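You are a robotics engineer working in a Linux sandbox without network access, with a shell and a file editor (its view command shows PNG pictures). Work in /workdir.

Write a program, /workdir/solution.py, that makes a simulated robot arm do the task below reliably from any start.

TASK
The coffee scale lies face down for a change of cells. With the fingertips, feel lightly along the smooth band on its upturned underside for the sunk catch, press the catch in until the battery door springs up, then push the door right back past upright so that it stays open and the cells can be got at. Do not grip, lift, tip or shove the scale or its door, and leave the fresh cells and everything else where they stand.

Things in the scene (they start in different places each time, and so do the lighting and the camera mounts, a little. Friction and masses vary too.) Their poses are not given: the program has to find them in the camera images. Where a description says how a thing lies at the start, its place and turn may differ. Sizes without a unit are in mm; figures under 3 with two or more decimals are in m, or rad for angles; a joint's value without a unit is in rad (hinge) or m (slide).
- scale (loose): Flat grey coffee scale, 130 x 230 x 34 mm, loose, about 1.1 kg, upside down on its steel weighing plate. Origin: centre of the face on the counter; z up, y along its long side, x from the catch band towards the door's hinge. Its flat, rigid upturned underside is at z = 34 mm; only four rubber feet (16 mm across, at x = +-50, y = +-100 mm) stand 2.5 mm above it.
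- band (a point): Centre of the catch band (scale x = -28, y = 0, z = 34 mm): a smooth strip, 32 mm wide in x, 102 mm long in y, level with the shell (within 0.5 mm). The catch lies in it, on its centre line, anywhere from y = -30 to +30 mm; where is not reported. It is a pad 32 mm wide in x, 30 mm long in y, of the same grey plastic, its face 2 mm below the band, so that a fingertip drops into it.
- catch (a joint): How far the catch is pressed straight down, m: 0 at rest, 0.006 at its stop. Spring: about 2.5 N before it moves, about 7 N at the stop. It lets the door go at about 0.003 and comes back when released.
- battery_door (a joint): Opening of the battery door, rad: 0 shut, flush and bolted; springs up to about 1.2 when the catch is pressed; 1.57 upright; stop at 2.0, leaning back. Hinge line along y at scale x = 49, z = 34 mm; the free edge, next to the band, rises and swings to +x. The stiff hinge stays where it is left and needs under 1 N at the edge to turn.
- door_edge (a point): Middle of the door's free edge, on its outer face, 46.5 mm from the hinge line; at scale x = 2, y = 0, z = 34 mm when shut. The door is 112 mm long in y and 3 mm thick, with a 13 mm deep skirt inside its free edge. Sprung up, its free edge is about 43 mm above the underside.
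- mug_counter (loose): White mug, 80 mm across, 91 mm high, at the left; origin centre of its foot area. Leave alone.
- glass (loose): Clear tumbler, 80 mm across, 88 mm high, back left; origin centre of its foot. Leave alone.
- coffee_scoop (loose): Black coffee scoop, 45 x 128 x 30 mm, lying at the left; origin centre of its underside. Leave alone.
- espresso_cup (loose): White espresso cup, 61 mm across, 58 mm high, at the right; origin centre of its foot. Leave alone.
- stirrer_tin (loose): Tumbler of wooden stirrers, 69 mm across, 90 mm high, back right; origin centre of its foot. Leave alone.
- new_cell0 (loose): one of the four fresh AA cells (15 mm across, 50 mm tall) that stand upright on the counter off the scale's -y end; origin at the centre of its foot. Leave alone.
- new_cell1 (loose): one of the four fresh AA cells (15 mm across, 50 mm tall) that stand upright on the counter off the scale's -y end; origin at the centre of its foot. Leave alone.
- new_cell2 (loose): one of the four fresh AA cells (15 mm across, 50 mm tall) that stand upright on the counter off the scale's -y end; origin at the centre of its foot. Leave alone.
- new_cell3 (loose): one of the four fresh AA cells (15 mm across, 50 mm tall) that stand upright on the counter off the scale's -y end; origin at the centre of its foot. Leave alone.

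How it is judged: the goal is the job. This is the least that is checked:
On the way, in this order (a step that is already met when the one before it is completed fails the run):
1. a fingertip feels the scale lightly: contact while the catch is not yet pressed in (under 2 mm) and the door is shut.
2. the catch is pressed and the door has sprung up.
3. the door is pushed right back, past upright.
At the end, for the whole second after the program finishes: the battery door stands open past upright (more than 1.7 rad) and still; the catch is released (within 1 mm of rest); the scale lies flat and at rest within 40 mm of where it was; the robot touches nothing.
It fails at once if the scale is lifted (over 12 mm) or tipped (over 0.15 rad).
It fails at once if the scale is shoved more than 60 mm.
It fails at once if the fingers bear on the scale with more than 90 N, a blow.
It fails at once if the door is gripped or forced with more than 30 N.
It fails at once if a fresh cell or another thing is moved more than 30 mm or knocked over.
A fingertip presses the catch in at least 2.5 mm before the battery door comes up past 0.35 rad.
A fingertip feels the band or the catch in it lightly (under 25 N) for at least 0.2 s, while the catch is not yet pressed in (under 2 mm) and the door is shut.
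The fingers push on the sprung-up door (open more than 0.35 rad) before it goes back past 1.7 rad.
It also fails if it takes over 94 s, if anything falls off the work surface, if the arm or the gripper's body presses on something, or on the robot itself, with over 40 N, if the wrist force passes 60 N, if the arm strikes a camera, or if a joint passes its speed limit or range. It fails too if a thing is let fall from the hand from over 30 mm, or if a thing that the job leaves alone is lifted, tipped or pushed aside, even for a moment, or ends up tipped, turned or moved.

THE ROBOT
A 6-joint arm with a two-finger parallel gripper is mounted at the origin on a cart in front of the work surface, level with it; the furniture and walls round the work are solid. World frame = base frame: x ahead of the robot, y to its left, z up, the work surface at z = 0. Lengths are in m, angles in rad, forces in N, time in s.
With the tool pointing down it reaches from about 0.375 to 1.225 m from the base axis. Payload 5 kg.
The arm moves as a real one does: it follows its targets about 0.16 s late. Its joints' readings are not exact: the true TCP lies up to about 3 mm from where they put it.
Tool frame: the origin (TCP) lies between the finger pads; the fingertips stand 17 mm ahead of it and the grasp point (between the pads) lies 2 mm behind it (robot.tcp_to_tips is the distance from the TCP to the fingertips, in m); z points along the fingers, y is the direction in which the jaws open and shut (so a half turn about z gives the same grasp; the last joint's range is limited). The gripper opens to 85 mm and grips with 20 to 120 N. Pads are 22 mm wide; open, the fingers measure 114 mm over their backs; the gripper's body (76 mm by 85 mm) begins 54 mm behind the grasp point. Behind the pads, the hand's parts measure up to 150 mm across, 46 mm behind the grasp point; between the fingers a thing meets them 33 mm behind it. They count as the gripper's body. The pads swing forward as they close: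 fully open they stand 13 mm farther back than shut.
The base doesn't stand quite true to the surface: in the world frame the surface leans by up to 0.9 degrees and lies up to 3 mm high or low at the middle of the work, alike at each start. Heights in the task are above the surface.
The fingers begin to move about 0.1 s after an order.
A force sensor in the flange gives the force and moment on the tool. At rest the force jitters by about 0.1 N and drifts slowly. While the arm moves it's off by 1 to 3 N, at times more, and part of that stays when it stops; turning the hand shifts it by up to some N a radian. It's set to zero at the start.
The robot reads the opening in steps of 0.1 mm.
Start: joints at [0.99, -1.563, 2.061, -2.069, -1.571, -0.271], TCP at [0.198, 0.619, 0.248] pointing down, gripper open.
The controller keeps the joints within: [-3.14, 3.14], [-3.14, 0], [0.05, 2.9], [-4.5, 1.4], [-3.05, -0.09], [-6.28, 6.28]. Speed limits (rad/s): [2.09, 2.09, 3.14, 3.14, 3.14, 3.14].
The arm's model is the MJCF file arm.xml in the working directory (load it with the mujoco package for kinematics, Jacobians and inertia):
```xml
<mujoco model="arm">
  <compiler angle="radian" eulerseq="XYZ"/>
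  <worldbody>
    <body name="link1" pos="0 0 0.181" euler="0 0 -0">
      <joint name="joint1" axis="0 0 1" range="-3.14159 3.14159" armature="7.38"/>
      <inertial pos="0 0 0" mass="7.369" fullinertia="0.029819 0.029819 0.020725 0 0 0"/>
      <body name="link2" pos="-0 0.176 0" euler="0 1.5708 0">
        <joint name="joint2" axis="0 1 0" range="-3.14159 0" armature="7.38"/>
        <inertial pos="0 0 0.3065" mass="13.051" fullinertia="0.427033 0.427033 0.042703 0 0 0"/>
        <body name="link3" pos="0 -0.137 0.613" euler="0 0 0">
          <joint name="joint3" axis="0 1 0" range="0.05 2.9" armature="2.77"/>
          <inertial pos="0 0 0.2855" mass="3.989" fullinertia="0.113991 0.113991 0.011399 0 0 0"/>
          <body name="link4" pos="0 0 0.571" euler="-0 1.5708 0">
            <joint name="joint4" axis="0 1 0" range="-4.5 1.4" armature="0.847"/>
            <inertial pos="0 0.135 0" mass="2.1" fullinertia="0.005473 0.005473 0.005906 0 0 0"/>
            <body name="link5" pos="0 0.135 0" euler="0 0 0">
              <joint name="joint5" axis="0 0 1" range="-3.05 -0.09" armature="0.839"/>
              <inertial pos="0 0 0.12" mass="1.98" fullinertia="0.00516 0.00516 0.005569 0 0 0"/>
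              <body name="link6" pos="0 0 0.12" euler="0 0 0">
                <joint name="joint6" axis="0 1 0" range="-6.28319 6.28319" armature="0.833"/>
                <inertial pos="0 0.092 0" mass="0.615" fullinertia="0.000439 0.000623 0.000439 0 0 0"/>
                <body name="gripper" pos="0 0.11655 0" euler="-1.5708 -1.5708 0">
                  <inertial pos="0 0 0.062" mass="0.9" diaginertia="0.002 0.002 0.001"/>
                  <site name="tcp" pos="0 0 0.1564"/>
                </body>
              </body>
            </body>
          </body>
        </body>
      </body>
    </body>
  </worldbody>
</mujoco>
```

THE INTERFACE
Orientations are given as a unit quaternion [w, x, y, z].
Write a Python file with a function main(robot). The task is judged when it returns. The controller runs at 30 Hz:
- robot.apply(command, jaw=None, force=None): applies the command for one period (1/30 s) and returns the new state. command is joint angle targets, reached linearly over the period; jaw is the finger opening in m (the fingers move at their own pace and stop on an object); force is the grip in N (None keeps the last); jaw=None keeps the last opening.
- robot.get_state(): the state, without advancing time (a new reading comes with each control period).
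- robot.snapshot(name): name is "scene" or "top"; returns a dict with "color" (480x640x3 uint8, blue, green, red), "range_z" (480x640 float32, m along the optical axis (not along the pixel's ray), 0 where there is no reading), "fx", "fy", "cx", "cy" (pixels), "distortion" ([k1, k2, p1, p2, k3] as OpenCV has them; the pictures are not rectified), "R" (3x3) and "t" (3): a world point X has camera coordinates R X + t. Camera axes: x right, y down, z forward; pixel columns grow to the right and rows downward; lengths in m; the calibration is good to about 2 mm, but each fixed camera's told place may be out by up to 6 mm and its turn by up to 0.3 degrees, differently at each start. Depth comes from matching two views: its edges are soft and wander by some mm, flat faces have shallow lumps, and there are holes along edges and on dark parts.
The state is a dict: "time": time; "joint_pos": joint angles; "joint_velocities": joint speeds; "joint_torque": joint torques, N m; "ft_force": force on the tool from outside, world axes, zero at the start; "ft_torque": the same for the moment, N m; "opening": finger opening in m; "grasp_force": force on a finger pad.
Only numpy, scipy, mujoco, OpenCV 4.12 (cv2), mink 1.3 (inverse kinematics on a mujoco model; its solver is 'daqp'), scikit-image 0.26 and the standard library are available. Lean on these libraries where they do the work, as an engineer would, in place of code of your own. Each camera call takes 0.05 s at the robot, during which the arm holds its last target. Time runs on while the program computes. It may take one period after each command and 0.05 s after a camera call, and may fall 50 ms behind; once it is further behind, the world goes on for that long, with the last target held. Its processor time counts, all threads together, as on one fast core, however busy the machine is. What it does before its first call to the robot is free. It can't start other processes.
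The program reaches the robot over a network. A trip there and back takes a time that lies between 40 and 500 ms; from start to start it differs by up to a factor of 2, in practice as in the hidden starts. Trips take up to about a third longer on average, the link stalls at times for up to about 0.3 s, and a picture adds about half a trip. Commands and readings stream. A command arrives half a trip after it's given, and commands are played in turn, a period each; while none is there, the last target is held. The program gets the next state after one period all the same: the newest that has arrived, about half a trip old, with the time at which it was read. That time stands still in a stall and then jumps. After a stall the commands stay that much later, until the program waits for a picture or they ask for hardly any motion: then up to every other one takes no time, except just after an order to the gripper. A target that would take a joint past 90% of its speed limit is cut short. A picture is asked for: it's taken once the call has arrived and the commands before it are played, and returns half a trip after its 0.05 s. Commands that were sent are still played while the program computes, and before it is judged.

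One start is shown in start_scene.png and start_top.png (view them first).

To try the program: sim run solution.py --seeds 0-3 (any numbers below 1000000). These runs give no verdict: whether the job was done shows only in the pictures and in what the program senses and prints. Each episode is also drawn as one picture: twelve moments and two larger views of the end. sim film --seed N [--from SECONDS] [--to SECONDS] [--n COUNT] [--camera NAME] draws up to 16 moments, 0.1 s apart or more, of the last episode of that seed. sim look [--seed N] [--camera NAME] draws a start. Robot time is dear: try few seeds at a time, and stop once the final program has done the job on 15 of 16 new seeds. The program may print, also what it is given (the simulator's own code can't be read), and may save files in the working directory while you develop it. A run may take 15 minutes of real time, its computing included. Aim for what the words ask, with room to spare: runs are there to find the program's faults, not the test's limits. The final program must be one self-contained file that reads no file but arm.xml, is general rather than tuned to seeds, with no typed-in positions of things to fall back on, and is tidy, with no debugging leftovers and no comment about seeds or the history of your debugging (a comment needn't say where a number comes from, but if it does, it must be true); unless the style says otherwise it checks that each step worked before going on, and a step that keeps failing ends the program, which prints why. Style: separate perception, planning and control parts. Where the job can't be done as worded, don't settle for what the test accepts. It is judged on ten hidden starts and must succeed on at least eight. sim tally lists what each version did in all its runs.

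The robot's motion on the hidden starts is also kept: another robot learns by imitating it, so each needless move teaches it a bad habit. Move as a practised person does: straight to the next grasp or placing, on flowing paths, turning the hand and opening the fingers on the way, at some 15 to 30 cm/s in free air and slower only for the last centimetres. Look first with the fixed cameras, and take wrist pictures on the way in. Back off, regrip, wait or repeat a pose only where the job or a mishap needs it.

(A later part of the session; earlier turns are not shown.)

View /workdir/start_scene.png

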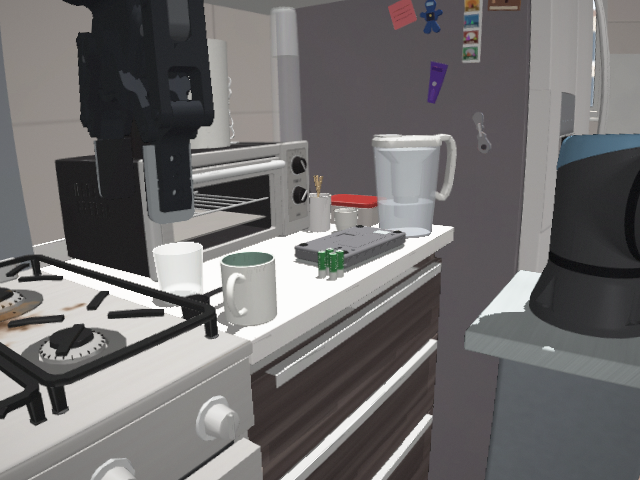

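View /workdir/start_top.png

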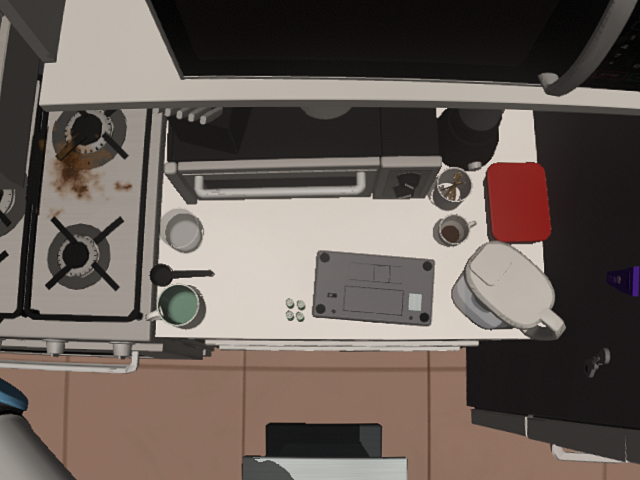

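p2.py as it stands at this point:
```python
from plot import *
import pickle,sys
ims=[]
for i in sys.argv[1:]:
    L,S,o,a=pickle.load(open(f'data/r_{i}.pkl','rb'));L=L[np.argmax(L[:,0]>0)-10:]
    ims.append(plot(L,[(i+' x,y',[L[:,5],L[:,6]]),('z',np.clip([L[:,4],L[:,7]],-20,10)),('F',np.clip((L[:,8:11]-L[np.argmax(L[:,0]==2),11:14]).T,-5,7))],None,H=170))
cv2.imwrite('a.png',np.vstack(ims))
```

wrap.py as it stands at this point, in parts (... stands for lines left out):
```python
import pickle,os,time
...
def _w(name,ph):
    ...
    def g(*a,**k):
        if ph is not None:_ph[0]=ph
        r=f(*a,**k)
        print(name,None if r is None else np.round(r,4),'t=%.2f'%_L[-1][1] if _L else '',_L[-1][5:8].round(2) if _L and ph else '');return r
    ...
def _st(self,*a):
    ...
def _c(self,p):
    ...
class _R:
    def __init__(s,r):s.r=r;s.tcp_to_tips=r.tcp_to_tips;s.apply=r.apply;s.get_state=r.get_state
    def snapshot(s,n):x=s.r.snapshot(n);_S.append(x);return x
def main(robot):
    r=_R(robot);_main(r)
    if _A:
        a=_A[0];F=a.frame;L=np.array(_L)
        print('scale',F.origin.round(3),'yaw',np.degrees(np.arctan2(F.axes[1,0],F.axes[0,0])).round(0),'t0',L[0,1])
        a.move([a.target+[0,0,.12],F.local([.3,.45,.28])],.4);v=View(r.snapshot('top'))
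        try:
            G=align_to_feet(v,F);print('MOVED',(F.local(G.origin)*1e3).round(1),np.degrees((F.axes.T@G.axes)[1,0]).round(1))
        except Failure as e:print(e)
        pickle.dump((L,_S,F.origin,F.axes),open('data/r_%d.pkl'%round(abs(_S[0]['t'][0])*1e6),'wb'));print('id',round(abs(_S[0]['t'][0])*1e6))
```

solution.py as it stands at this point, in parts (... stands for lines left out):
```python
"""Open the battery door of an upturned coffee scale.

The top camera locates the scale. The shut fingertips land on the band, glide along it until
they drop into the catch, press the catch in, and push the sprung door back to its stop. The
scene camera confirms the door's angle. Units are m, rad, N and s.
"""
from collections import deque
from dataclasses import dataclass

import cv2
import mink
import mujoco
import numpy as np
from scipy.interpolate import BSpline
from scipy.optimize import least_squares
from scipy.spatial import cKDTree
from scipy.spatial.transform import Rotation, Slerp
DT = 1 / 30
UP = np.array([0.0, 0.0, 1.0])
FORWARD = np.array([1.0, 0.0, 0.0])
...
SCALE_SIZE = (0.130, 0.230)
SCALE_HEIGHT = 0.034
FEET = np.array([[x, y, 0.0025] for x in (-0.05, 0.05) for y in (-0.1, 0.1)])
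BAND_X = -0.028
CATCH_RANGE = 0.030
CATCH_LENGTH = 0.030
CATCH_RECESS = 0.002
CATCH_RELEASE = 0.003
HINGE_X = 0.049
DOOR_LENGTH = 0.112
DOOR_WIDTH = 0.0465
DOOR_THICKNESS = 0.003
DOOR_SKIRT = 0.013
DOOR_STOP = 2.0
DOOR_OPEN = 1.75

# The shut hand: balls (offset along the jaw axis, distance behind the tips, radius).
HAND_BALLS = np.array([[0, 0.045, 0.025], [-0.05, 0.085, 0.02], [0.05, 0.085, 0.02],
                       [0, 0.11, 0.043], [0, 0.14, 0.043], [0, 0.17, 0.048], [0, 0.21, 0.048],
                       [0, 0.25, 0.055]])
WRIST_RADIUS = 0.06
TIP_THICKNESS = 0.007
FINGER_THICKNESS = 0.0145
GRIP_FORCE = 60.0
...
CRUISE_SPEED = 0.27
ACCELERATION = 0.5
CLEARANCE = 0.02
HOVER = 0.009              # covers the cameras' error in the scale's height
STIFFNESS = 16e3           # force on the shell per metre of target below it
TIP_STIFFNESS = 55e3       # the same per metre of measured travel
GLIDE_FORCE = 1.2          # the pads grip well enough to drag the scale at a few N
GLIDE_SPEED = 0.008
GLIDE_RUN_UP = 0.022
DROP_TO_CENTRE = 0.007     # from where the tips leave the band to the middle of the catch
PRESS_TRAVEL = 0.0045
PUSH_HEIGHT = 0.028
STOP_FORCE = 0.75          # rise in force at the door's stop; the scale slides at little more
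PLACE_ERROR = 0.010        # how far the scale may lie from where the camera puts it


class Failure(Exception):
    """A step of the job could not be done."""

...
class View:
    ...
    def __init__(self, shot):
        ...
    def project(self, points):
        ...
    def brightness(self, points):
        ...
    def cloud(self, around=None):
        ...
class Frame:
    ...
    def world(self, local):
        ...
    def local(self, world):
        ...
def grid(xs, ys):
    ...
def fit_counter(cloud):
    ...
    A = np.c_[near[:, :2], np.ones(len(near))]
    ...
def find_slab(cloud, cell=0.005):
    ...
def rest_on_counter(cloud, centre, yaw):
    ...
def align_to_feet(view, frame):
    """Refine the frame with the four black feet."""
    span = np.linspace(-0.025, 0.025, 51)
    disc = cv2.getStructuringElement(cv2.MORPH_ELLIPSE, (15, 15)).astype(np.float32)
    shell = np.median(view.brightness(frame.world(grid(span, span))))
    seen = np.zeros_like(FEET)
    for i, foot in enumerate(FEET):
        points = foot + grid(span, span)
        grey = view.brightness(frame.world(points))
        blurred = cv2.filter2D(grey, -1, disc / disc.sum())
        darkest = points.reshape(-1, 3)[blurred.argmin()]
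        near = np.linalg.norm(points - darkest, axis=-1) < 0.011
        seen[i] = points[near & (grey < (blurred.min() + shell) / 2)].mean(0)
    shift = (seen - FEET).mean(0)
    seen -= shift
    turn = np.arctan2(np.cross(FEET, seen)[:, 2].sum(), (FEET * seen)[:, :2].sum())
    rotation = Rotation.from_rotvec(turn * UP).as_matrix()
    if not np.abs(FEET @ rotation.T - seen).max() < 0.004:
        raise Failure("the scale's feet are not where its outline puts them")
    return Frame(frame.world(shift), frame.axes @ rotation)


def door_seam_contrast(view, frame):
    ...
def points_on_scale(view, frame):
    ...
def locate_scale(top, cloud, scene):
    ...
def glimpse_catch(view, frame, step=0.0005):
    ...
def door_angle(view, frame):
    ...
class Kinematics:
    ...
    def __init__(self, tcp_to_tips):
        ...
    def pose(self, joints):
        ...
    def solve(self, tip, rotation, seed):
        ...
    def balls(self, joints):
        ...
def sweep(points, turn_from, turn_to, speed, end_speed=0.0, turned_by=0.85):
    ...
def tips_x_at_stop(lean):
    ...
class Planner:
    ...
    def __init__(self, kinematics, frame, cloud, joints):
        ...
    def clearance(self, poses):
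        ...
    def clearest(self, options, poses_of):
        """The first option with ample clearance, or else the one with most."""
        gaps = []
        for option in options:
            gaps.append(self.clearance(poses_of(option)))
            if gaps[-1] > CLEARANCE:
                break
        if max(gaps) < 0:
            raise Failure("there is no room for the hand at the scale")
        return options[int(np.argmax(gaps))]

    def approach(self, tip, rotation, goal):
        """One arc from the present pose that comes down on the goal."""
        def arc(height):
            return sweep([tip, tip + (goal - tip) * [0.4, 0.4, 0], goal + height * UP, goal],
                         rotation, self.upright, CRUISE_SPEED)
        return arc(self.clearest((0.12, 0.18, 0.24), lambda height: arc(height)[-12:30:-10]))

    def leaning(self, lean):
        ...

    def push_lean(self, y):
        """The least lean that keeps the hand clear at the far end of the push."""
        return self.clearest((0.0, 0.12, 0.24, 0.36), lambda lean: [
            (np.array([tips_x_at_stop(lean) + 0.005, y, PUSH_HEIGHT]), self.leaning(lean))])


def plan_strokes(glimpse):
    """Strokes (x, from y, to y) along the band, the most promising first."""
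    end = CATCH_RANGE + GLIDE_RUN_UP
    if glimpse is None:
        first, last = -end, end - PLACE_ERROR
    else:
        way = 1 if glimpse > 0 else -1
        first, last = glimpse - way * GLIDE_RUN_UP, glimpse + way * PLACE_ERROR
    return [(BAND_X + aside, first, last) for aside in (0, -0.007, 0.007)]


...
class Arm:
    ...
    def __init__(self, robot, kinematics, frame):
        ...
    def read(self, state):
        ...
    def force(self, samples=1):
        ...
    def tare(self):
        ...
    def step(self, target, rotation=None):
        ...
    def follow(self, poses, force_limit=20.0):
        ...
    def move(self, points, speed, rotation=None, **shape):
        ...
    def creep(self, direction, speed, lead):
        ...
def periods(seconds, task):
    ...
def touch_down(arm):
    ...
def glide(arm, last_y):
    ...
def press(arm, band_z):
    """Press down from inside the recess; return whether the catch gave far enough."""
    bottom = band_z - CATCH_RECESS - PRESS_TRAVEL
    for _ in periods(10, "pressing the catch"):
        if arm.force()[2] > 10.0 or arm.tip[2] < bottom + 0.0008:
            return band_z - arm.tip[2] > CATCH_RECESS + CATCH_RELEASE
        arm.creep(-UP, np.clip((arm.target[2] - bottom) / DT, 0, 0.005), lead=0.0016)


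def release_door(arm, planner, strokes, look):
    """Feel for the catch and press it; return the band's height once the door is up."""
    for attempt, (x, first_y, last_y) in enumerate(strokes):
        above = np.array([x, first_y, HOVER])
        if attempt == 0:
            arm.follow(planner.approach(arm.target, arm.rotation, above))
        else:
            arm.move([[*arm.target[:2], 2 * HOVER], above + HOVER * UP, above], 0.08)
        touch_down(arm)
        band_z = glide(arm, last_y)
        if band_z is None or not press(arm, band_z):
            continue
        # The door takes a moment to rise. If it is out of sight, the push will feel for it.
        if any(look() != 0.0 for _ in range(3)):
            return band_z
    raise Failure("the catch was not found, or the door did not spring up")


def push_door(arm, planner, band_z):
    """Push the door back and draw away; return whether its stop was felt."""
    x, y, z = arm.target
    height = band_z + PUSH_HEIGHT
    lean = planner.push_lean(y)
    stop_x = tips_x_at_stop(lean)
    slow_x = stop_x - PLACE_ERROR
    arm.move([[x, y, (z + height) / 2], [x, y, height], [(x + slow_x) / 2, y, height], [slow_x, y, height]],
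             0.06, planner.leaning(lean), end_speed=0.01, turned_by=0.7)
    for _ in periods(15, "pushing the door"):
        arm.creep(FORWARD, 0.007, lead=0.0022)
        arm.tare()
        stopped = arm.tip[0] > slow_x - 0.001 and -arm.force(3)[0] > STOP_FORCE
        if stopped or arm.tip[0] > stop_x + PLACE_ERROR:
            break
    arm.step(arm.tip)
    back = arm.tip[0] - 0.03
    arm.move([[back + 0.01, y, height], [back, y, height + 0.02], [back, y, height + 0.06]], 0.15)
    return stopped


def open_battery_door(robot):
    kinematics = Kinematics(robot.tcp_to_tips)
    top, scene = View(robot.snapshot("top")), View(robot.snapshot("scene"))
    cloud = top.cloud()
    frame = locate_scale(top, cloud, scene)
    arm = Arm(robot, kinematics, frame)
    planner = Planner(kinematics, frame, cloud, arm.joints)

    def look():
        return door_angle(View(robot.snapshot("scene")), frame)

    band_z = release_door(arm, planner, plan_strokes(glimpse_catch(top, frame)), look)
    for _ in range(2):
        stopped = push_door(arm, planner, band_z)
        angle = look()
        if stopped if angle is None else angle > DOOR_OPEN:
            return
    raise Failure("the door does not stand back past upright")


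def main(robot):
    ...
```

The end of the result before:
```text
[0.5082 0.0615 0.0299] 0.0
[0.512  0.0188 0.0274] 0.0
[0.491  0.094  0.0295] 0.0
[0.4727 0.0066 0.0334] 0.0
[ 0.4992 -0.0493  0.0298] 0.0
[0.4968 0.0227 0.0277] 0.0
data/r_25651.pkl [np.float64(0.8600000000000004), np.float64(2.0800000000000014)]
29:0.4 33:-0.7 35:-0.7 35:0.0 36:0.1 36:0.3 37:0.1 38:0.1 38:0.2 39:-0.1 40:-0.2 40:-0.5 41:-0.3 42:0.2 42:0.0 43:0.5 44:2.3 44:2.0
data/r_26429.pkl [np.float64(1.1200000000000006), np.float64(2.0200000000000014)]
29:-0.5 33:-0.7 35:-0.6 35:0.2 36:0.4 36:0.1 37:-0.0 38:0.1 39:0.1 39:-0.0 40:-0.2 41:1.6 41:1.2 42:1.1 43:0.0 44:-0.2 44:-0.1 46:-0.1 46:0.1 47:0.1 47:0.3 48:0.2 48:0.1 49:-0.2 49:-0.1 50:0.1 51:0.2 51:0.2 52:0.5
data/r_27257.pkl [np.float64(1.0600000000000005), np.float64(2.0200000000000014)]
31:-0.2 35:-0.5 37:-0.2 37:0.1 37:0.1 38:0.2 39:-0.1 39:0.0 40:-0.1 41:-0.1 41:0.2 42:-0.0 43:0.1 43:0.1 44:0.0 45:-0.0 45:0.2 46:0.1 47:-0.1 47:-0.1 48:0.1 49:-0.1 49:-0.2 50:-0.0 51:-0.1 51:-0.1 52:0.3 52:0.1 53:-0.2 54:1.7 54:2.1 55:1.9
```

```bash
cd /workdir; python3 - <<'E'
s=open('solution.py').read()
def rep(a,b):
    global s
    assert a in s,a
    s=s.replace(a,b)
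rep('STOP_FORCE = 0.75','STOP_FORCE = 0.85')
rep('slow_x - 0.001','slow_x - 0.003')
rep('''return the band's height once the door is up."""''','''return its place, at band height, once the door is up."""''')
rep('''            return band_z
    raise''','''            return np.r_[arm.target[:2], band_z]
    raise''')
rep('def push_door(arm, planner, band_z)','def push_door(arm, planner, catch)')
rep('height = band_z + PUSH','height = catch[2] + PUSH')
rep('stop_x = tips_x_at_stop(lean)\n','stop_x = tips_x_at_stop(lean) + catch[0] - BAND_X\n')
rep('band_z = release_door','catch = release_door')
rep('push_door(arm, planner, band_z)','push_door(arm, planner, catch)')
open('solution.py','w').write(s)
w=open('wrap.py').read()
w=w.replace("np.round(r,4)","np.round(r*1,4)").replace("        print('scale'","        print('lean',np.degrees(np.arccos(-a.rotation[2,2])).round(0),'xmax',L[L[:,0]==4,5].max().round(1) if (L[:,0]==4).any() else 0);print('scale'")
open('wrap.py','w').write(w)
E
cat solution.py wrap.py > dev.py && sim run dev.py --seeds 5-10 | grep -v drawn | tee o.txt; python3 p2.py $(awk '$1=="id"{print $2}' o.txt | head -3)
```

View /workdir/a.png

```text
seed 5: ran (21.68 s)
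  peaks (forces smoothed over 0.04 s; joint_speed as a share of its limit): {'wrist_N': 14.53, 'joint_speed': 0.44}
  printed:
    glimpse_catch -0.026  
     clear 0.035touch_down None t=8.04 [-28.04  -3.99   0.05]
    glide 0.0001 t=11.64 [-28.   -24.84  -0.8 ]
    press 1 t=12.84 [-28.04 -24.86  -5.67]
    door_angle 0.94 t=12.84 
     clear infpush_door 1 t=17.52 [ 13.31 -24.78  61.53]
    door_angle 2.02 t=17.52 
    The battery door stands open.
    lean 0.0 xmax 41.5
    scale [ 0.499 -0.049  0.03 ] yaw 170.0 t0 0.475
    MOVED [ 1.2 -0.1 -0. ] 0.2
    id 26429
seed 6: ran (20.47 s)
  peaks (forces smoothed over 0.04 s; joint_speed as a share of its limit): {'wrist_N': 16.25, 'joint_speed': 0.5}
  printed:
    glimpse_catch 0.029  
     clear 0.076touch_down None t=7.24 [-2.797e+01  6.990e+00  1.000e-02]
    glide 0.0 t=10.91 [-28.    29.07  -0.84]
    press 1 t=12.03 [-27.96  29.11  -5.71]
    door_angle 0.74 t=12.03 
     clear 0.005 clear 0.011 clear 0.018 clear 0.026push_door 1 t=16.51 [19.79 29.01 68.93]
    door_angle 2.08 t=16.51 
    The battery door stands open.
    lean 21.0 xmax 48.6
    scale [0.515 0.046 0.031] yaw 11.0 t0 0.4083
    MOVED [ 0.9  0.1 -0. ] -0.1
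    id 2907
seed 7: ran (20.03 s)
  peaks (forces smoothed over 0.04 s; joint_speed as a share of its limit): {'wrist_N': 16.83, 'joint_speed': 0.4}
  printed:
    glimpse_catch -0.012  
     clear inftouch_down None t=6.34 [-27.99  10.     1.95]
    glide 0.002 t=10.14 [-28.   -12.69   1.09]
    press 1 t=11.25 [-27.98 -12.71  -3.78]
    door_angle 0.68 t=11.25 
     clear 0.022push_door 1 t=16.15 [ 14.61 -12.74  68.87]
    door_angle 1.98 t=16.15 
    The battery door stands open.
    lean 0.0 xmax 43.0
    scale [0.499 0.08  0.03 ] yaw -9.0 t0 0.4083
    MOVED [ 2.   0.1 -0. ] 0.1
    id 3829
seed 8: ran (20.84 s)
  peaks (forces smoothed over 0.04 s; joint_speed as a share of its limit): {'wrist_N': 14.94, 'joint_speed': 0.39}
  printed:
    glimpse_catch 0.022  
     clear inftouch_down None t=7.29 [-2.795e+01 -1.000e-02 -5.300e-01]
    glide -0.0005 t=10.93 [-28.    21.88  -1.39]
    press 1 t=12.06 [-27.94  21.9   -6.34]
    door_angle 0.68 t=12.06 
     clear 0.025push_door 1 t=16.98 [16.34 21.88 64.3 ]
    door_angle 2.06 t=16.98 
    The battery door stands open.
    lean 0.0 xmax 44.7
    scale [0.492 0.09  0.032] yaw 10.0 t0 0.3917
    MOVED [ 1.5  0.  -0. ] -0.2
    id 23559
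seed 9: ran (21.07 s)
  peaks (forces smoothed over 0.04 s; joint_speed as a share of its limit): {'wrist_N': 16.95, 'joint_speed': 0.42}
  printed:
    glimpse_catch 0.0125  
     clear inftouch_down None t=7.98 [-27.98  -9.51   0.87]
    glide 0.0008 t=11.55 [-28.     9.13  -0.03]
    press 1 t=12.88 [-27.95   9.12  -4.89]
    door_angle 0.88 t=12.88 
     clear 0.036push_door 1 t=16.90 [ 9.6   9.09 59.11]
    door_angle 2.06 t=16.90 
    The battery door stands open.
    lean 0.0 xmax 36.8
    scale [0.486 0.027 0.03 ] yaw 8.0 t0 0.5833
    MOVED [ 1.9 -0.2 -0. ] 0.0
    id 29723
seed 10: ran (21.92 s)
  peaks (forces smoothed over 0.04 s; joint_speed as a share of its limit): {'wrist_N': 15.4, 'joint_speed': 0.44}
  printed:
    glimpse_catch 0.001  
     clear 0.042touch_down None t=7.78 [-28.05 -20.99   0.03]
    glide 0.0001 t=11.95 [-28.     4.16  -0.78]
    press 1 t=13.15 [-28.07   4.15  -5.63]
    door_angle 0.96 t=13.15 
     clear infpush_door 1 t=17.88 [13.94  4.25 64.78]
    door_angle 2.0 t=17.88 
    The battery door stands open.
    lean 0.0 xmax 42.8
    scale [0.489 0.011 0.031] yaw 170.0 t0 0.4833
    MOVED [ 1.3 -0.  -0. ] -0.1
    id 13813
6 run
```

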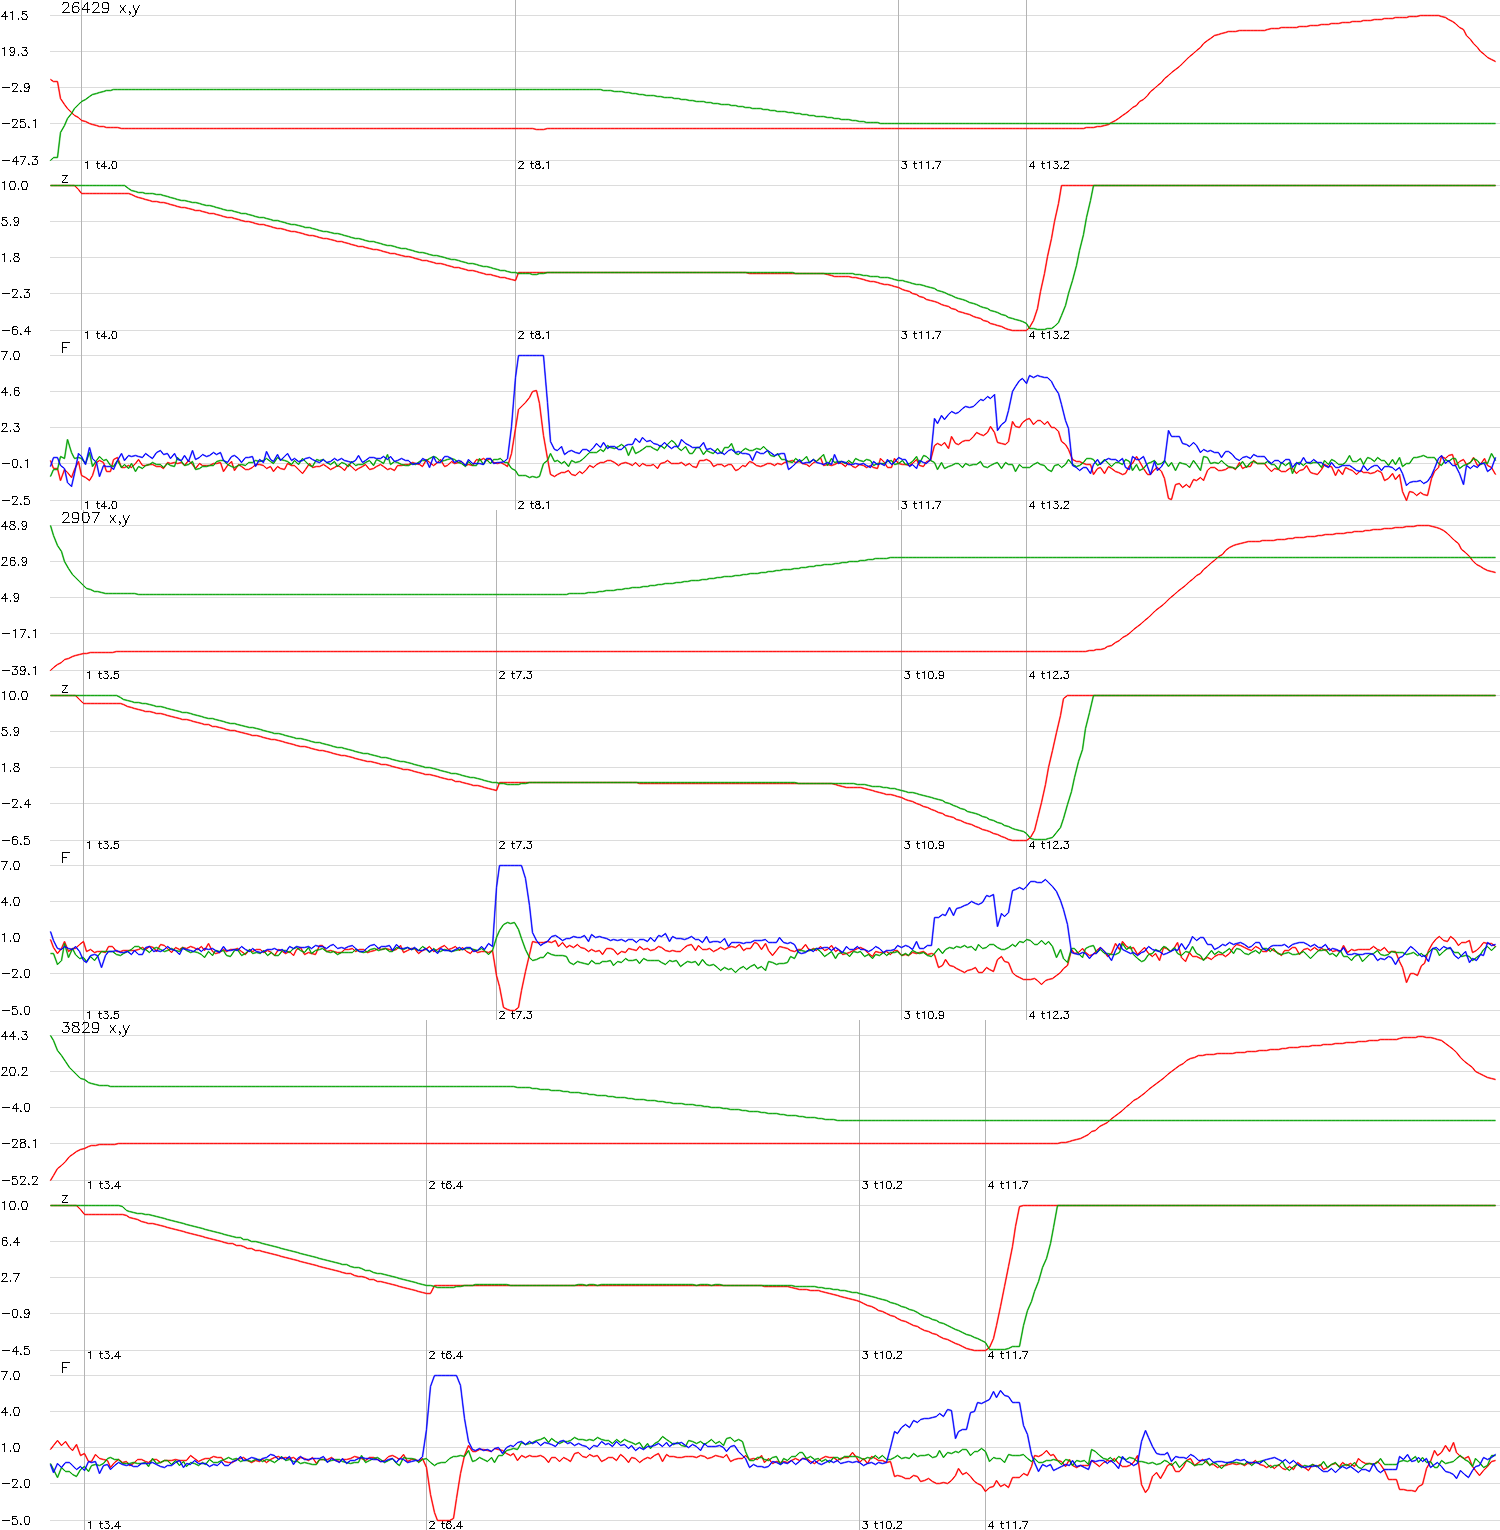

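```bash
cd /workdir; python3 - <<'E'
s=open('solution.py').read()
def rep(a,b):
    global s
    assert a in s,a
    s=s.replace(a,b)
rep('DOOR_OPEN = 1.75\n','DOOR_SPRUNG = 1.0          # seen angles that count as sprung up and as pushed back\nDOOR_OPEN = 1.8\n')
rep('''        if band_z is None or not press(arm, band_z):
            continue
        # The door takes a moment to rise. If it is out of sight, the push will feel for it.
        if any(look() != 0.0 for _ in range(3)):
''','''        if band_z is not None and press(arm, band_z) and door_rises(look):
''')
rep('def release_door','''def door_rises(look):
    """Watch while the catch is held in. A door out of sight is left for the push to feel."""
    for _ in range(4):
        angle = look()
        if angle is not None and angle > DOOR_SPRUNG:
            break
    return angle is None or angle > DOOR_SPRUNG / 2


def release_door''')
rep('''or else the one with most."""''','''or else with about the most there is."""''')
rep('''            if gaps[-1] > CLEARANCE:
                break
''','''            if gaps[-1] > CLEARANCE:
                return option
''')
rep('options[int(np.argmax(gaps))]','next(option for option, gap in zip(options, gaps) if gap > max(gaps) - 0.002)')
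rep('arc(height)[-12:30:-10]','arc(height)[::-10]')
rep('np.linspace(-0.025, 0.025, 51)','np.linspace(-0.02, 0.02, 41)')
rep('''    top, scene = View(robot.snapshot("top")), View(robot.snapshot("scene"))
    cloud = top.cloud()
    frame = locate_scale(top, cloud, scene)
''','''    frame, cloud, glimpse = survey(robot)
''')
rep('plan_strokes(glimpse_catch(top, frame))','plan_strokes(glimpse)')
rep('def open_battery_door','''def survey(robot, tries=3):
    """The scale's frame, the points round it, and a first guess at the catch's place."""
    for tries_left in reversed(range(tries)):
        top, scene = View(robot.snapshot("top")), View(robot.snapshot("scene"))
        cloud = top.cloud()
        try:
            frame = locate_scale(top, cloud, scene)
            return frame, cloud, glimpse_catch(top, frame)
        except Failure:
            if not tries_left:
                raise


def open_battery_door''')
rep('''        if stopped if angle is None else angle > DOOR_OPEN:
            return
''','''        if (angle is None and stopped) or (angle is not None and angle > DOOR_OPEN):
            return
''')
rep('''The top camera locates the scale. The shut fingertips land on the band, glide along it until
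they drop into the catch, press the catch in, and push the sprung door back to its stop. The
scene camera confirms the door's angle. Units are m, rad, N and s.''','''The top camera locates the scale, and the faint seams in its band suggest where to start feeling.
The shut fingertips land on the band, glide along it until they drop into the catch, press the
catch in, and push the sprung door back to its stop. The scene camera confirms the door's angle.
Units are m, rad, N and s.''')
open('solution.py','w').write(s)
E
(cat solution.py wrap.py; echo 'glimpse_catch=lambda *a:None') > f1.py
(cat solution.py wrap.py; echo '
_sv=survey
def survey(r):
    F,c,g=_sv(r);return Frame(F.world([0.012,0,0]),F.axes),c,g') > f2.py
(cat solution.py wrap.py; echo '
_pd=push_door
def push_door(a,p,c):
    global STOP_FORCE
    STOP_FORCE=0.85 if _ph[0]==4 else -9
    return _pd(a,p,c)') > f3.py
(sim run f1.py --seeds 6; sim run f2.py --seeds 9; sim run f3.py --seeds 10) | grep -v drawn | tee o.txt;  python3 p2.py $(awk '$1=="id"{print $2}' o.txt | head -3)
```

View /workdir/a.png

```text
seed 6: ran (28.6 s)
  peaks (forces smoothed over 0.04 s; joint_speed as a share of its limit): {'wrist_N': 15.6, 'joint_speed': 0.5}
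  printed:
     clear 0.038touch_down None t=7.40 [-27.99 -52.01   0.11]
    glide 0.0 t=18.74 [-28.    28.63  -0.79]
    press 1 t=19.91 [-27.95  28.63  -5.83]
    door_angle 0.76 t=19.91 
    door_angle 1.1 t=19.91 
     clear 0.005 clear 0.011 clear 0.018 clear 0.026push_door 1 t=24.77 [19.89 28.52 68.91]
    door_angle 2.04 t=24.77 
    The battery door stands open.
    lean 21.0 xmax 48.7
    scale [0.515 0.046 0.031] yaw 11.0 t0 0.4083
    MOVED [ 1.1  0.1 -0. ] -0.1
    id 2907
1 run
seed 9: ran (36.32 s)
  peaks (forces smoothed over 0.04 s; joint_speed as a share of its limit): {'wrist_N': 18.43, 'joint_speed': 0.4}
  printed:
    glimpse_catch 0.0125  
     clear 0.058touch_down None t=7.95 [-27.98  -9.51   1.02]
    glide None t=12.86 [-27.84  22.68   1.06]
    touch_down None t=17.68 [-34.98  -9.51   1.  ]
    glide None t=22.68 [-34.85  22.79   1.03]
    touch_down None t=27.54 [-20.96  -9.52   1.04]
    glide None t=32.45 [-20.83  22.6    1.08]
    Stopped: the catch was not found, or the door did not spring up.
    lean 0.0 xmax 0
    scale [0.498 0.029 0.03 ] yaw 8.0 t0 0.5833
    MOVED [-10.5  -0.7  -0. ] 0.1
    id 29723
1 run
seed 10: ran (20.38 s)
  peaks (forces smoothed over 0.04 s; joint_speed as a share of its limit): {'wrist_N': 15.39, 'joint_speed': 0.43}
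  printed:
    glimpse_catch 0.001  
     clear 0.043touch_down None t=7.78 [-28.05 -20.99   0.03]
    glide 0.0001 t=11.95 [-28.     4.15  -0.77]
    press 1 t=13.15 [-28.07   4.14  -5.63]
    door_angle 0.96 t=13.15 
    door_angle 1.2 t=13.15 
     clear infpush_door 1 t=16.31 [ 2.68  4.24 64.97]
    door_angle 1.8 t=16.31 
    The battery door stands open.
    lean 0.0 xmax 31.7
    scale [0.489 0.011 0.031] yaw 170.0 t0 0.4833
    MOVED [-0.1  0.  -0. ] -0.1
    id 13813
1 run
```

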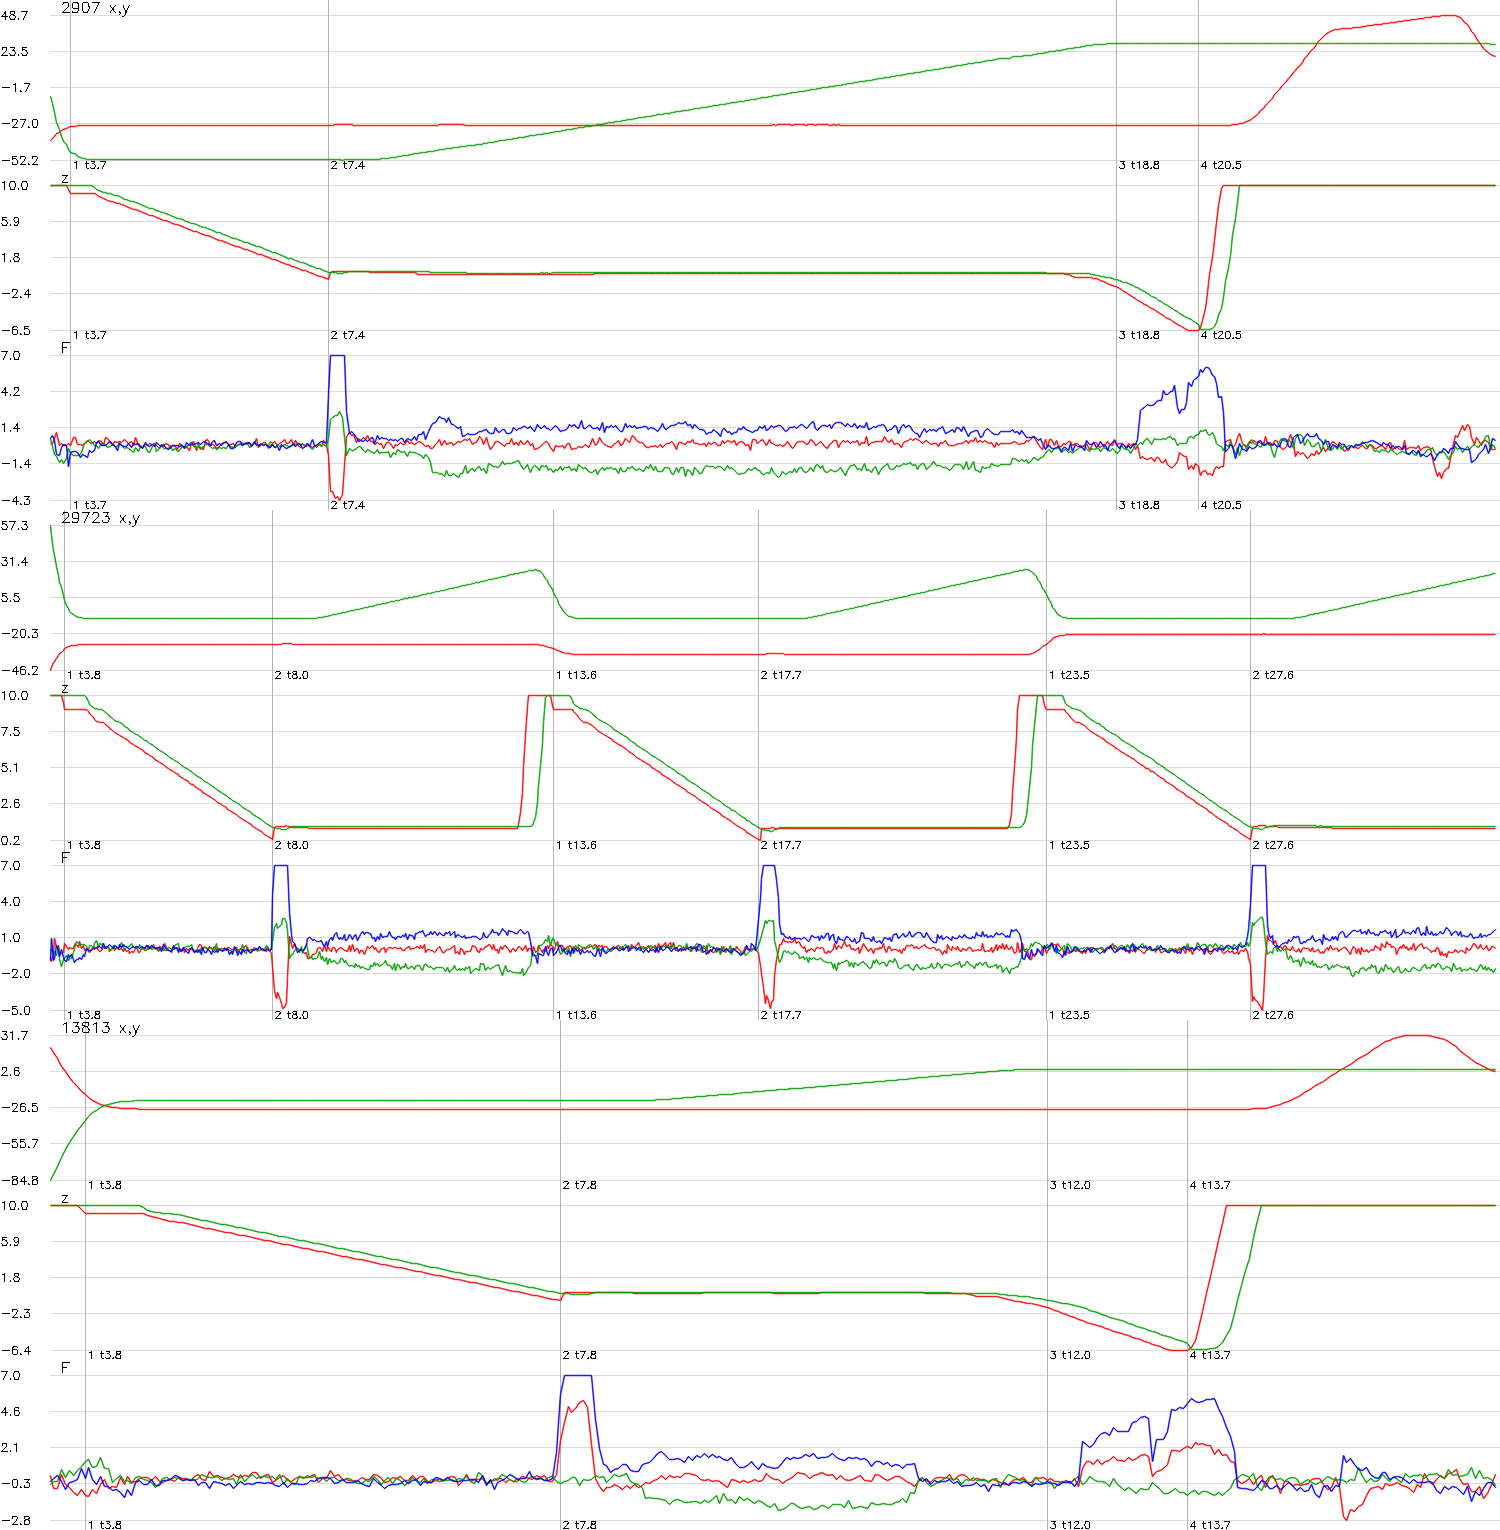

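```bash
cd /workdir; sed -i 's/^DOOR_OPEN = 1.8$/DOOR_OPEN = 1.89/' solution.py
(cat solution.py wrap.py; tail -3 f2.py | sed 's/0.012/0.007/') > f2b.py
(cat solution.py wrap.py; tail -5 f3.py) > f3b.py
(sim run f2b.py --seeds 9; sim run f3b.py --seeds 10) | grep -v drawn
```

```bash
cd /workdir; sed -n '215,600p' solution.py; awk 'length>110' solution.py
```

```text
seed 9: ran (30.63 s)
  peaks (forces smoothed over 0.04 s; joint_speed as a share of its limit): {'wrist_N': 17.29, 'joint_speed': 0.42}
  printed:
    glimpse_catch 0.0125  
     clear 0.060touch_down None t=7.95 [-27.98  -9.51   1.01]
    glide None t=12.92 [-27.84  22.68   1.05]
    touch_down None t=17.82 [-34.97  -9.51   0.85]
    glide 0.0009 t=21.11 [-35.     7.52   0.04]
    press 1 t=22.45 [-34.95   7.52  -4.85]
    door_angle 1.0 t=22.45 
     clear 0.029push_door 1 t=26.48 [ 2.58  7.49 60.24]
    door_angle 2.0 t=26.48 
    The battery door stands open.
    lean 0.0 xmax 29.8
    scale [0.493 0.028 0.03 ] yaw 8.0 t0 0.5833
    MOVED [-5.  -0.3 -0. ] 0.0
    id 29723
1 run
seed 10: ran (25.06 s)
  peaks (forces smoothed over 0.04 s; joint_speed as a share of its limit): {'wrist_N': 15.39, 'joint_speed': 0.44}
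  printed:
    glimpse_catch 0.001  
     clear 0.043touch_down None t=7.78 [-28.05 -20.99   0.03]
    glide 0.0001 t=11.95 [-28.     4.15  -0.77]
    press 1 t=13.15 [-28.07   4.14  -5.63]
    door_angle 0.96 t=13.15 
    door_angle 1.2 t=13.15 
     clear infpush_door 1 t=16.31 [ 2.68  4.24 64.97]
    door_angle 1.8 t=16.31 
     clear infpush_door 1 t=21.01 [14.    4.24 64.8 ]
    door_angle 2.02 t=21.01 
    The battery door stands open.
    lean 0.0 xmax 42.8
    scale [0.489 0.011 0.031] yaw 170.0 t0 0.4833
    MOVED [ 1.3 -0.  -0. ] -0.1
    id 13813
1 run
```

```text
    height = np.mean([points_on_scale(view, frame)[1] for view in (top, scene)])
    return Frame(frame.world(height * UP), frame.axes)


def glimpse_catch(view, frame, step=0.0005):
    """The y at which two faint seams a catch's length apart cross the band, or None."""
    half = round(CATCH_LENGTH / 2 / step) + 1
    reach = round(CATCH_RANGE / step) + half + 2
    ys = np.arange(-reach, reach + 1) * step
    profile = view.brightness(frame.world(grid(BAND_X + np.linspace(-0.011, 0.011, 23), ys))).mean(0)
    dark = 1 - profile / np.median(profile)
    both = np.minimum(dark[:-2 * half], dark[2 * half:])
    return ys[both.argmax() + half] if both.max() > 0.05 else None


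def door_angle(view, frame):
    """The door's opening, from the plane its points lie in, or None if it is out of sight."""
    points, underside = points_on_scale(view, frame)
    x, y, z = (points - [HINGE_X, 0, underside]).T
    over_door = (np.abs(x) < DOOR_WIDTH) & (np.abs(y) < 0.4 * DOOR_LENGTH)
    raised = over_door & (z > 0.006) & (z < 0.034)
    angles = np.arange(0.4, 2.3, 0.02)
    support = []
    for angle in angles:
        off_plane = x[raised] * np.sin(angle) + z[raised] * np.cos(angle)
        counts = np.histogram(off_plane, np.linspace(-0.02, 0.02, 81))[0]
        support.append(np.convolve(counts, np.hanning(15)).max())
    if max(support) > 60:
        return angles[np.argmax(support)]
    flush = over_door & (x > -0.03) & (x < -0.01) & (np.abs(z) < 0.003)
    return 0.0 if flush.sum() > 40 else None


# -------------------------------------------------------------------- planning

class Kinematics:
    """Poses here are the fingertips' position and the tool's rotation matrix."""

    def __init__(self, tcp_to_tips):
        self.config = mink.Configuration(mujoco.MjModel.from_xml_path("arm.xml"))
        self.task = mink.FrameTask("tcp", "site", position_cost=1.0, orientation_cost=1.0)
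        self.tcp_to_tips = tcp_to_tips

    def pose(self, joints):
        self.config.update(joints)
        tcp = self.config.get_transform_frame_to_world("tcp", "site")
        rotation = tcp.rotation().as_matrix()
        return tcp.translation() + self.tcp_to_tips * rotation[:, 2], rotation

    def solve(self, tip, rotation, seed):
        self.config.update(seed)
        self.task.set_target(mink.SE3.from_rotation_and_translation(
            mink.SO3.from_matrix(rotation), tip - self.tcp_to_tips * rotation[:, 2]))
        for _ in range(20):
            if np.linalg.norm(self.task.compute_error(self.config)) < 1e-6:
                return self.config.q
            step = mink.solve_ik(self.config, [self.task], 1.0, "daqp", damping=1e-6)
            self.config.integrate_inplace(step, 1.0)
        raise Failure("the arm cannot reach the scale")

    def balls(self, joints):
        """Centres and radii of balls that cover the hand, above the fingers, and the wrist."""
        tip, rotation = self.pose(joints)
        hand = tip + HAND_BALLS[:, :1] * rotation[:, 1] - HAND_BALLS[:, 1:2] * rotation[:, 2]
        wrist = [self.config.data.body(name).xpos for name in ("link4", "link5", "link6")]
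        return np.r_[hand, wrist], np.r_[HAND_BALLS[:, 2], [WRIST_RADIUS] * 3]


def sweep(points, turn_from, turn_to, speed, end_speed=0.0, turned_by=0.85):
    """Poses, one per period, along the smooth curve that these control points shape."""
    degree = min(3, len(points) - 1)
    knots = np.r_[[0] * degree, np.linspace(0, 1, len(points) - degree + 1), [1] * degree]
    curve = BSpline(knots, np.array(points), degree)(np.linspace(0, 1, 400))
    s = np.r_[0, np.cumsum(np.linalg.norm(np.diff(curve, axis=0), axis=1))]
    v = np.sqrt(np.minimum(2 * ACCELERATION * s, 2 * ACCELERATION * (s[-1] - s) + end_speed ** 2))
    v = np.minimum(v, speed)
    t = np.r_[0, np.cumsum(2 * np.diff(s) / (v[1:] + v[:-1]))]
    times = np.linspace(0, t[-1], int(np.ceil(t[-1] / DT)) + 1)[1:]
    tips = np.column_stack([np.interp(times, t, coordinate) for coordinate in curve.T])
    u = np.minimum(times / t[-1] / turned_by, 1)
    turns = Slerp([0, 1], Rotation.from_matrix([turn_from, turn_to]))(u * u * (3 - 2 * u))
    return list(zip(tips, turns.as_matrix()))


def tips_x_at_stop(lean):
    """Where the tips stand, at pushing height, when the door meets its stop."""
    sin, cos = np.sin(DOOR_STOP), np.cos(DOOR_STOP)
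    skirt_x = HINGE_X - DOOR_WIDTH * cos - DOOR_SKIRT * sin
    skirt_z = DOOR_WIDTH * sin - DOOR_SKIRT * cos
    on_skirt = skirt_x + (skirt_z - PUSH_HEIGHT) * np.tan(lean)
    on_face = HINGE_X - (PUSH_HEIGHT * cos + DOOR_THICKNESS) / sin
    return min(on_skirt - FINGER_THICKNESS, on_face - TIP_THICKNESS)


class Planner:
    """Chooses the hand's poses and paths, in the scale's frame, clear of what stands round it."""

    def __init__(self, kinematics, frame, cloud, joints):
        self.kinematics, self.frame, self.joints = kinematics, frame, joints
        local = frame.local(cloud)
        standing = (local[:, 2] > 0.01) & (local[:, 2] < 0.6) & (np.linalg.norm(local[:, :2], axis=1) < 0.45)
        own_arm = cKDTree(kinematics.balls(joints)[0]).query(cloud[standing])[0] < 0.2
        self.obstacles = cKDTree(cloud[standing][~own_arm])
        # The tips' thin side lies across the band, which leaves the most room in the catch.
        start = frame.axes.T @ kinematics.pose(joints)[1]
        choices = [np.array([[0, sign, 0], [sign, 0, 0], [0, 0, -1.0]]) for sign in (1, -1)]
        self.upright = max(choices, key=lambda rotation: np.trace(rotation.T @ start))

    def clearance(self, poses):
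        least = np.inf
        for tip, rotation in poses:
            joints = self.kinematics.solve(self.frame.world(tip), self.frame.axes @ rotation, self.joints)
            centres, radii = self.kinematics.balls(joints)
            least = min(least, (self.obstacles.query(centres, distance_upper_bound=0.1)[0] - radii).min())
        return least

    def clearest(self, options, poses_of):
        """The first option with ample clearance, or else with about the most there is."""
        gaps = []
        for option in options:
            gaps.append(self.clearance(poses_of(option)))
            if gaps[-1] > CLEARANCE:
                return option
        if max(gaps) < 0:
            raise Failure("there is no room for the hand at the scale")
        return next(option for option, gap in zip(options, gaps) if gap > max(gaps) - 0.002)

    def approach(self, tip, rotation, goal):
        """One arc from the present pose that comes down on the goal."""
        def arc(height):
            return sweep([tip, tip + (goal - tip) * [0.4, 0.4, 0], goal + height * UP, goal],
                         rotation, self.upright, CRUISE_SPEED)
        return arc(self.clearest((0.12, 0.18, 0.24), lambda height: arc(height)[::-10]))

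    def leaning(self, lean):
        """The hand leant back so that its fingers point towards the door."""
        return Rotation.from_rotvec([0, -lean, 0]).as_matrix() @ self.upright

    def push_lean(self, y):
        """The least lean that keeps the hand clear at the far end of the push."""
        return self.clearest((0.0, 0.12, 0.24, 0.36), lambda lean: [
            (np.array([tips_x_at_stop(lean) + 0.005, y, PUSH_HEIGHT]), self.leaning(lean))])


def plan_strokes(glimpse):
    """Strokes (x, from y, to y) along the band, the most promising first."""
    end = CATCH_RANGE + GLIDE_RUN_UP
    if glimpse is None:
        first, last = -end, end - PLACE_ERROR
    else:
        way = 1 if glimpse > 0 else -1
        first, last = glimpse - way * GLIDE_RUN_UP, glimpse + way * PLACE_ERROR
    return [(BAND_X + aside, first, last) for aside in (0, -0.007, 0.007)]


# --------------------------------------------------------------------- control

class Arm:
    """Streams fingertip targets and reads back position and force, all in the scale's frame."""

    def __init__(self, robot, kinematics, frame):
        self.robot, self.kinematics, self.frame = robot, kinematics, frame
        state = robot.get_state()
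        self.joints = np.array(state["joint_pos"])
        self.rotation = frame.axes.T @ kinematics.pose(self.joints)[1]
        self.readings = deque(maxlen=24)
        self.zero = np.zeros(3)
        self.time = None
        self.read(state)
        self.target = self.tip.copy()

    def read(self, state):
        self.fresh = state["time"] != self.time
        self.time = state["time"]
        self.tip = self.frame.local(self.kinematics.pose(state["joint_pos"])[0])
        if self.fresh:
            self.readings.append(np.asarray(state["ft_force"]) @ self.frame.axes)

    def force(self, samples=1):
        return np.mean(list(self.readings)[-samples:], axis=0) - self.zero

    def tare(self):
        """Take the recent readings, short of the newest, as no load."""
        self.zero = np.median(list(self.readings)[-18:-3], axis=0)

    def step(self, target, rotation=None):
        self.target = np.array(target, float)
        if rotation is not None:
            self.rotation = rotation
        self.joints = self.kinematics.solve(self.frame.world(self.target),
                                            self.frame.axes @ self.rotation, self.joints)
        self.read(self.robot.apply(self.joints, jaw=0.0, force=GRIP_FORCE))

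    def follow(self, poses, force_limit=20.0):
        for tip, rotation in poses:
            self.step(tip, rotation)
            if np.linalg.norm(self.force(3)) > force_limit:
                raise Failure("the hand met something on its way")

    def move(self, points, speed, rotation=None, **shape):
        rotation = self.rotation if rotation is None else rotation
        self.follow(sweep([self.target, *points], self.rotation, rotation, speed, **shape))

    def creep(self, direction, speed, lead):
        """Advance for one period, never more than `lead` past the last reported position.

        This bounds the overshoot into a contact whatever the link's delay."""
        room = lead - (self.target - self.tip) @ direction
        self.step(self.target + direction * np.clip(room, 0, speed * DT))


def periods(seconds, task):
    """Periods for a feedback loop that must finish in time."""
    yield from range(round(seconds / DT))
    raise Failure(f"timed out while {task}")


def touch_down(arm):
    """Lower the tips until they feel the scale."""
    for _ in periods(20, "feeling for the scale"):
        arm.creep(-UP, 0.004, lead=0.0009)
        arm.tare()
        if arm.force()[2] > 2.5 and arm.tip[2] - arm.target[2] < 0.002:
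            return
        if arm.tip[2] < -2 * HOVER:
            raise Failure("the scale is not under the fingertips")


def glide(arm, last_y):
    """Stroke the band towards last_y until the tips drop; return the band's height there.

    The tips never run more than DROP_TO_CENTRE past the last place where they felt the band, so
    they sink in the middle of the catch. Returns None if the band carries on to the end."""
    way = np.sign(last_y - arm.target[1])
    felt, speed = arm.tip.copy(), 0.0
    for _ in periods(25, "feeling along the band"):
        load = arm.force(3)[2]
        if load > 0.45 * GLIDE_FORCE:
            felt = arm.tip.copy()
        depth = felt[2] - arm.tip[2]
        if depth > 0.4 * CATCH_RECESS:
            return felt[2]
        if way * (felt[1] - last_y) > 0:
            return None

        x, y, z = arm.target
        if arm.force()[2] > 2.5 * GLIDE_FORCE:      # a firm touch: ease straight off to a light one
            z = arm.tip[2] + arm.force()[2] / TIP_STIFFNESS - GLIDE_FORCE / STIFFNESS
        elif way * (arm.tip[1] - felt[1]) > 0.003:  # nothing under the tips: let them sink
            z = min(z, max(z - 0.003 * DT, arm.tip[2] - 0.0003 - depth))
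        elif arm.fresh:                             # on the band: hold the light touch
            z += 1.5 * min(load - GLIDE_FORCE, GLIDE_FORCE) / STIFFNESS * DT
        wanted = GLIDE_SPEED * np.clip(2.3 - load / GLIDE_FORCE, 0, 1)
        speed = min(wanted, speed + 0.03 * DT)
        room = way * (felt[1] - y) + DROP_TO_CENTRE
        arm.step([x, y + way * np.clip(room, 0, speed * DT), z])


def press(arm, band_z):
    """Press down from inside the recess; return whether the catch gave far enough."""
    bottom = band_z - CATCH_RECESS - PRESS_TRAVEL
    for _ in periods(10, "pressing the catch"):
        if arm.force()[2] > 10.0 or arm.tip[2] < bottom + 0.0008:
            return band_z - arm.tip[2] > CATCH_RECESS + CATCH_RELEASE
        arm.creep(-UP, np.clip((arm.target[2] - bottom) / DT, 0, 0.005), lead=0.0016)


def door_rises(look):
    """Watch while the catch is held in. A door out of sight is left for the push to feel."""
    for _ in range(4):
        angle = look()
        if angle is not None and angle > DOOR_SPRUNG:
            break
    return angle is None or angle > DOOR_SPRUNG / 2


def release_door(arm, planner, strokes, look):
    """Feel for the catch and press it; return its place, at band height, once the door is up."""
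    for attempt, (x, first_y, last_y) in enumerate(strokes):
        above = np.array([x, first_y, HOVER])
        if attempt == 0:
            arm.follow(planner.approach(arm.target, arm.rotation, above))
        else:
            arm.move([[*arm.target[:2], 2 * HOVER], above + HOVER * UP, above], 0.08)
        touch_down(arm)
        band_z = glide(arm, last_y)
        if band_z is not None and press(arm, band_z) and door_rises(look):
            return np.r_[arm.target[:2], band_z]
    raise Failure("the catch was not found, or the door did not spring up")


def push_door(arm, planner, catch):
    """Push the door back and draw away; return whether its stop was felt."""
    x, y, z = arm.target
    height = catch[2] + PUSH_HEIGHT
    lean = planner.push_lean(y)
    stop_x = tips_x_at_stop(lean) + catch[0] - BAND_X
    slow_x = stop_x - PLACE_ERROR
    arm.move([[x, y, (z + height) / 2], [x, y, height], [(x + slow_x) / 2, y, height], [slow_x, y, height]],
             0.06, planner.leaning(lean), end_speed=0.01, turned_by=0.7)
    for _ in periods(15, "pushing the door"):
        arm.creep(FORWARD, 0.007, lead=0.0022)
        arm.tare()
        stopped = arm.tip[0] > slow_x - 0.003 and -arm.force(3)[0] > STOP_FORCE
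        if stopped or arm.tip[0] > stop_x + PLACE_ERROR:
            break
    arm.step(arm.tip)
    back = arm.tip[0] - 0.03
    arm.move([[back + 0.01, y, height], [back, y, height + 0.02], [back, y, height + 0.06]], 0.15)
    return stopped


def survey(robot, tries=3):
    """The scale's frame, the points round it, and a first guess at the catch's place."""
    for tries_left in reversed(range(tries)):
        top, scene = View(robot.snapshot("top")), View(robot.snapshot("scene"))
        cloud = top.cloud()
        try:
            frame = locate_scale(top, cloud, scene)
            return frame, cloud, glimpse_catch(top, frame)
        except Failure:
            if not tries_left:
                raise


def open_battery_door(robot):
    kinematics = Kinematics(robot.tcp_to_tips)
    frame, cloud, glimpse = survey(robot)
    arm = Arm(robot, kinematics, frame)
    planner = Planner(kinematics, frame, cloud, arm.joints)

    def look():
        return door_angle(View(robot.snapshot("scene")), frame)

    catch = release_door(arm, planner, plan_strokes(glimpse), look)
    for _ in range(2):
        stopped = push_door(arm, planner, catch)
        angle = look()
        if (angle is None and stopped) or (angle is not None and angle > DOOR_OPEN):
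            return
    raise Failure("the door does not stand back past upright")


def main(robot):
    try:
        open_battery_door(robot)
        print("The battery door stands open.")
    except Failure as reason:
        print(f"Stopped: {reason}.")
```

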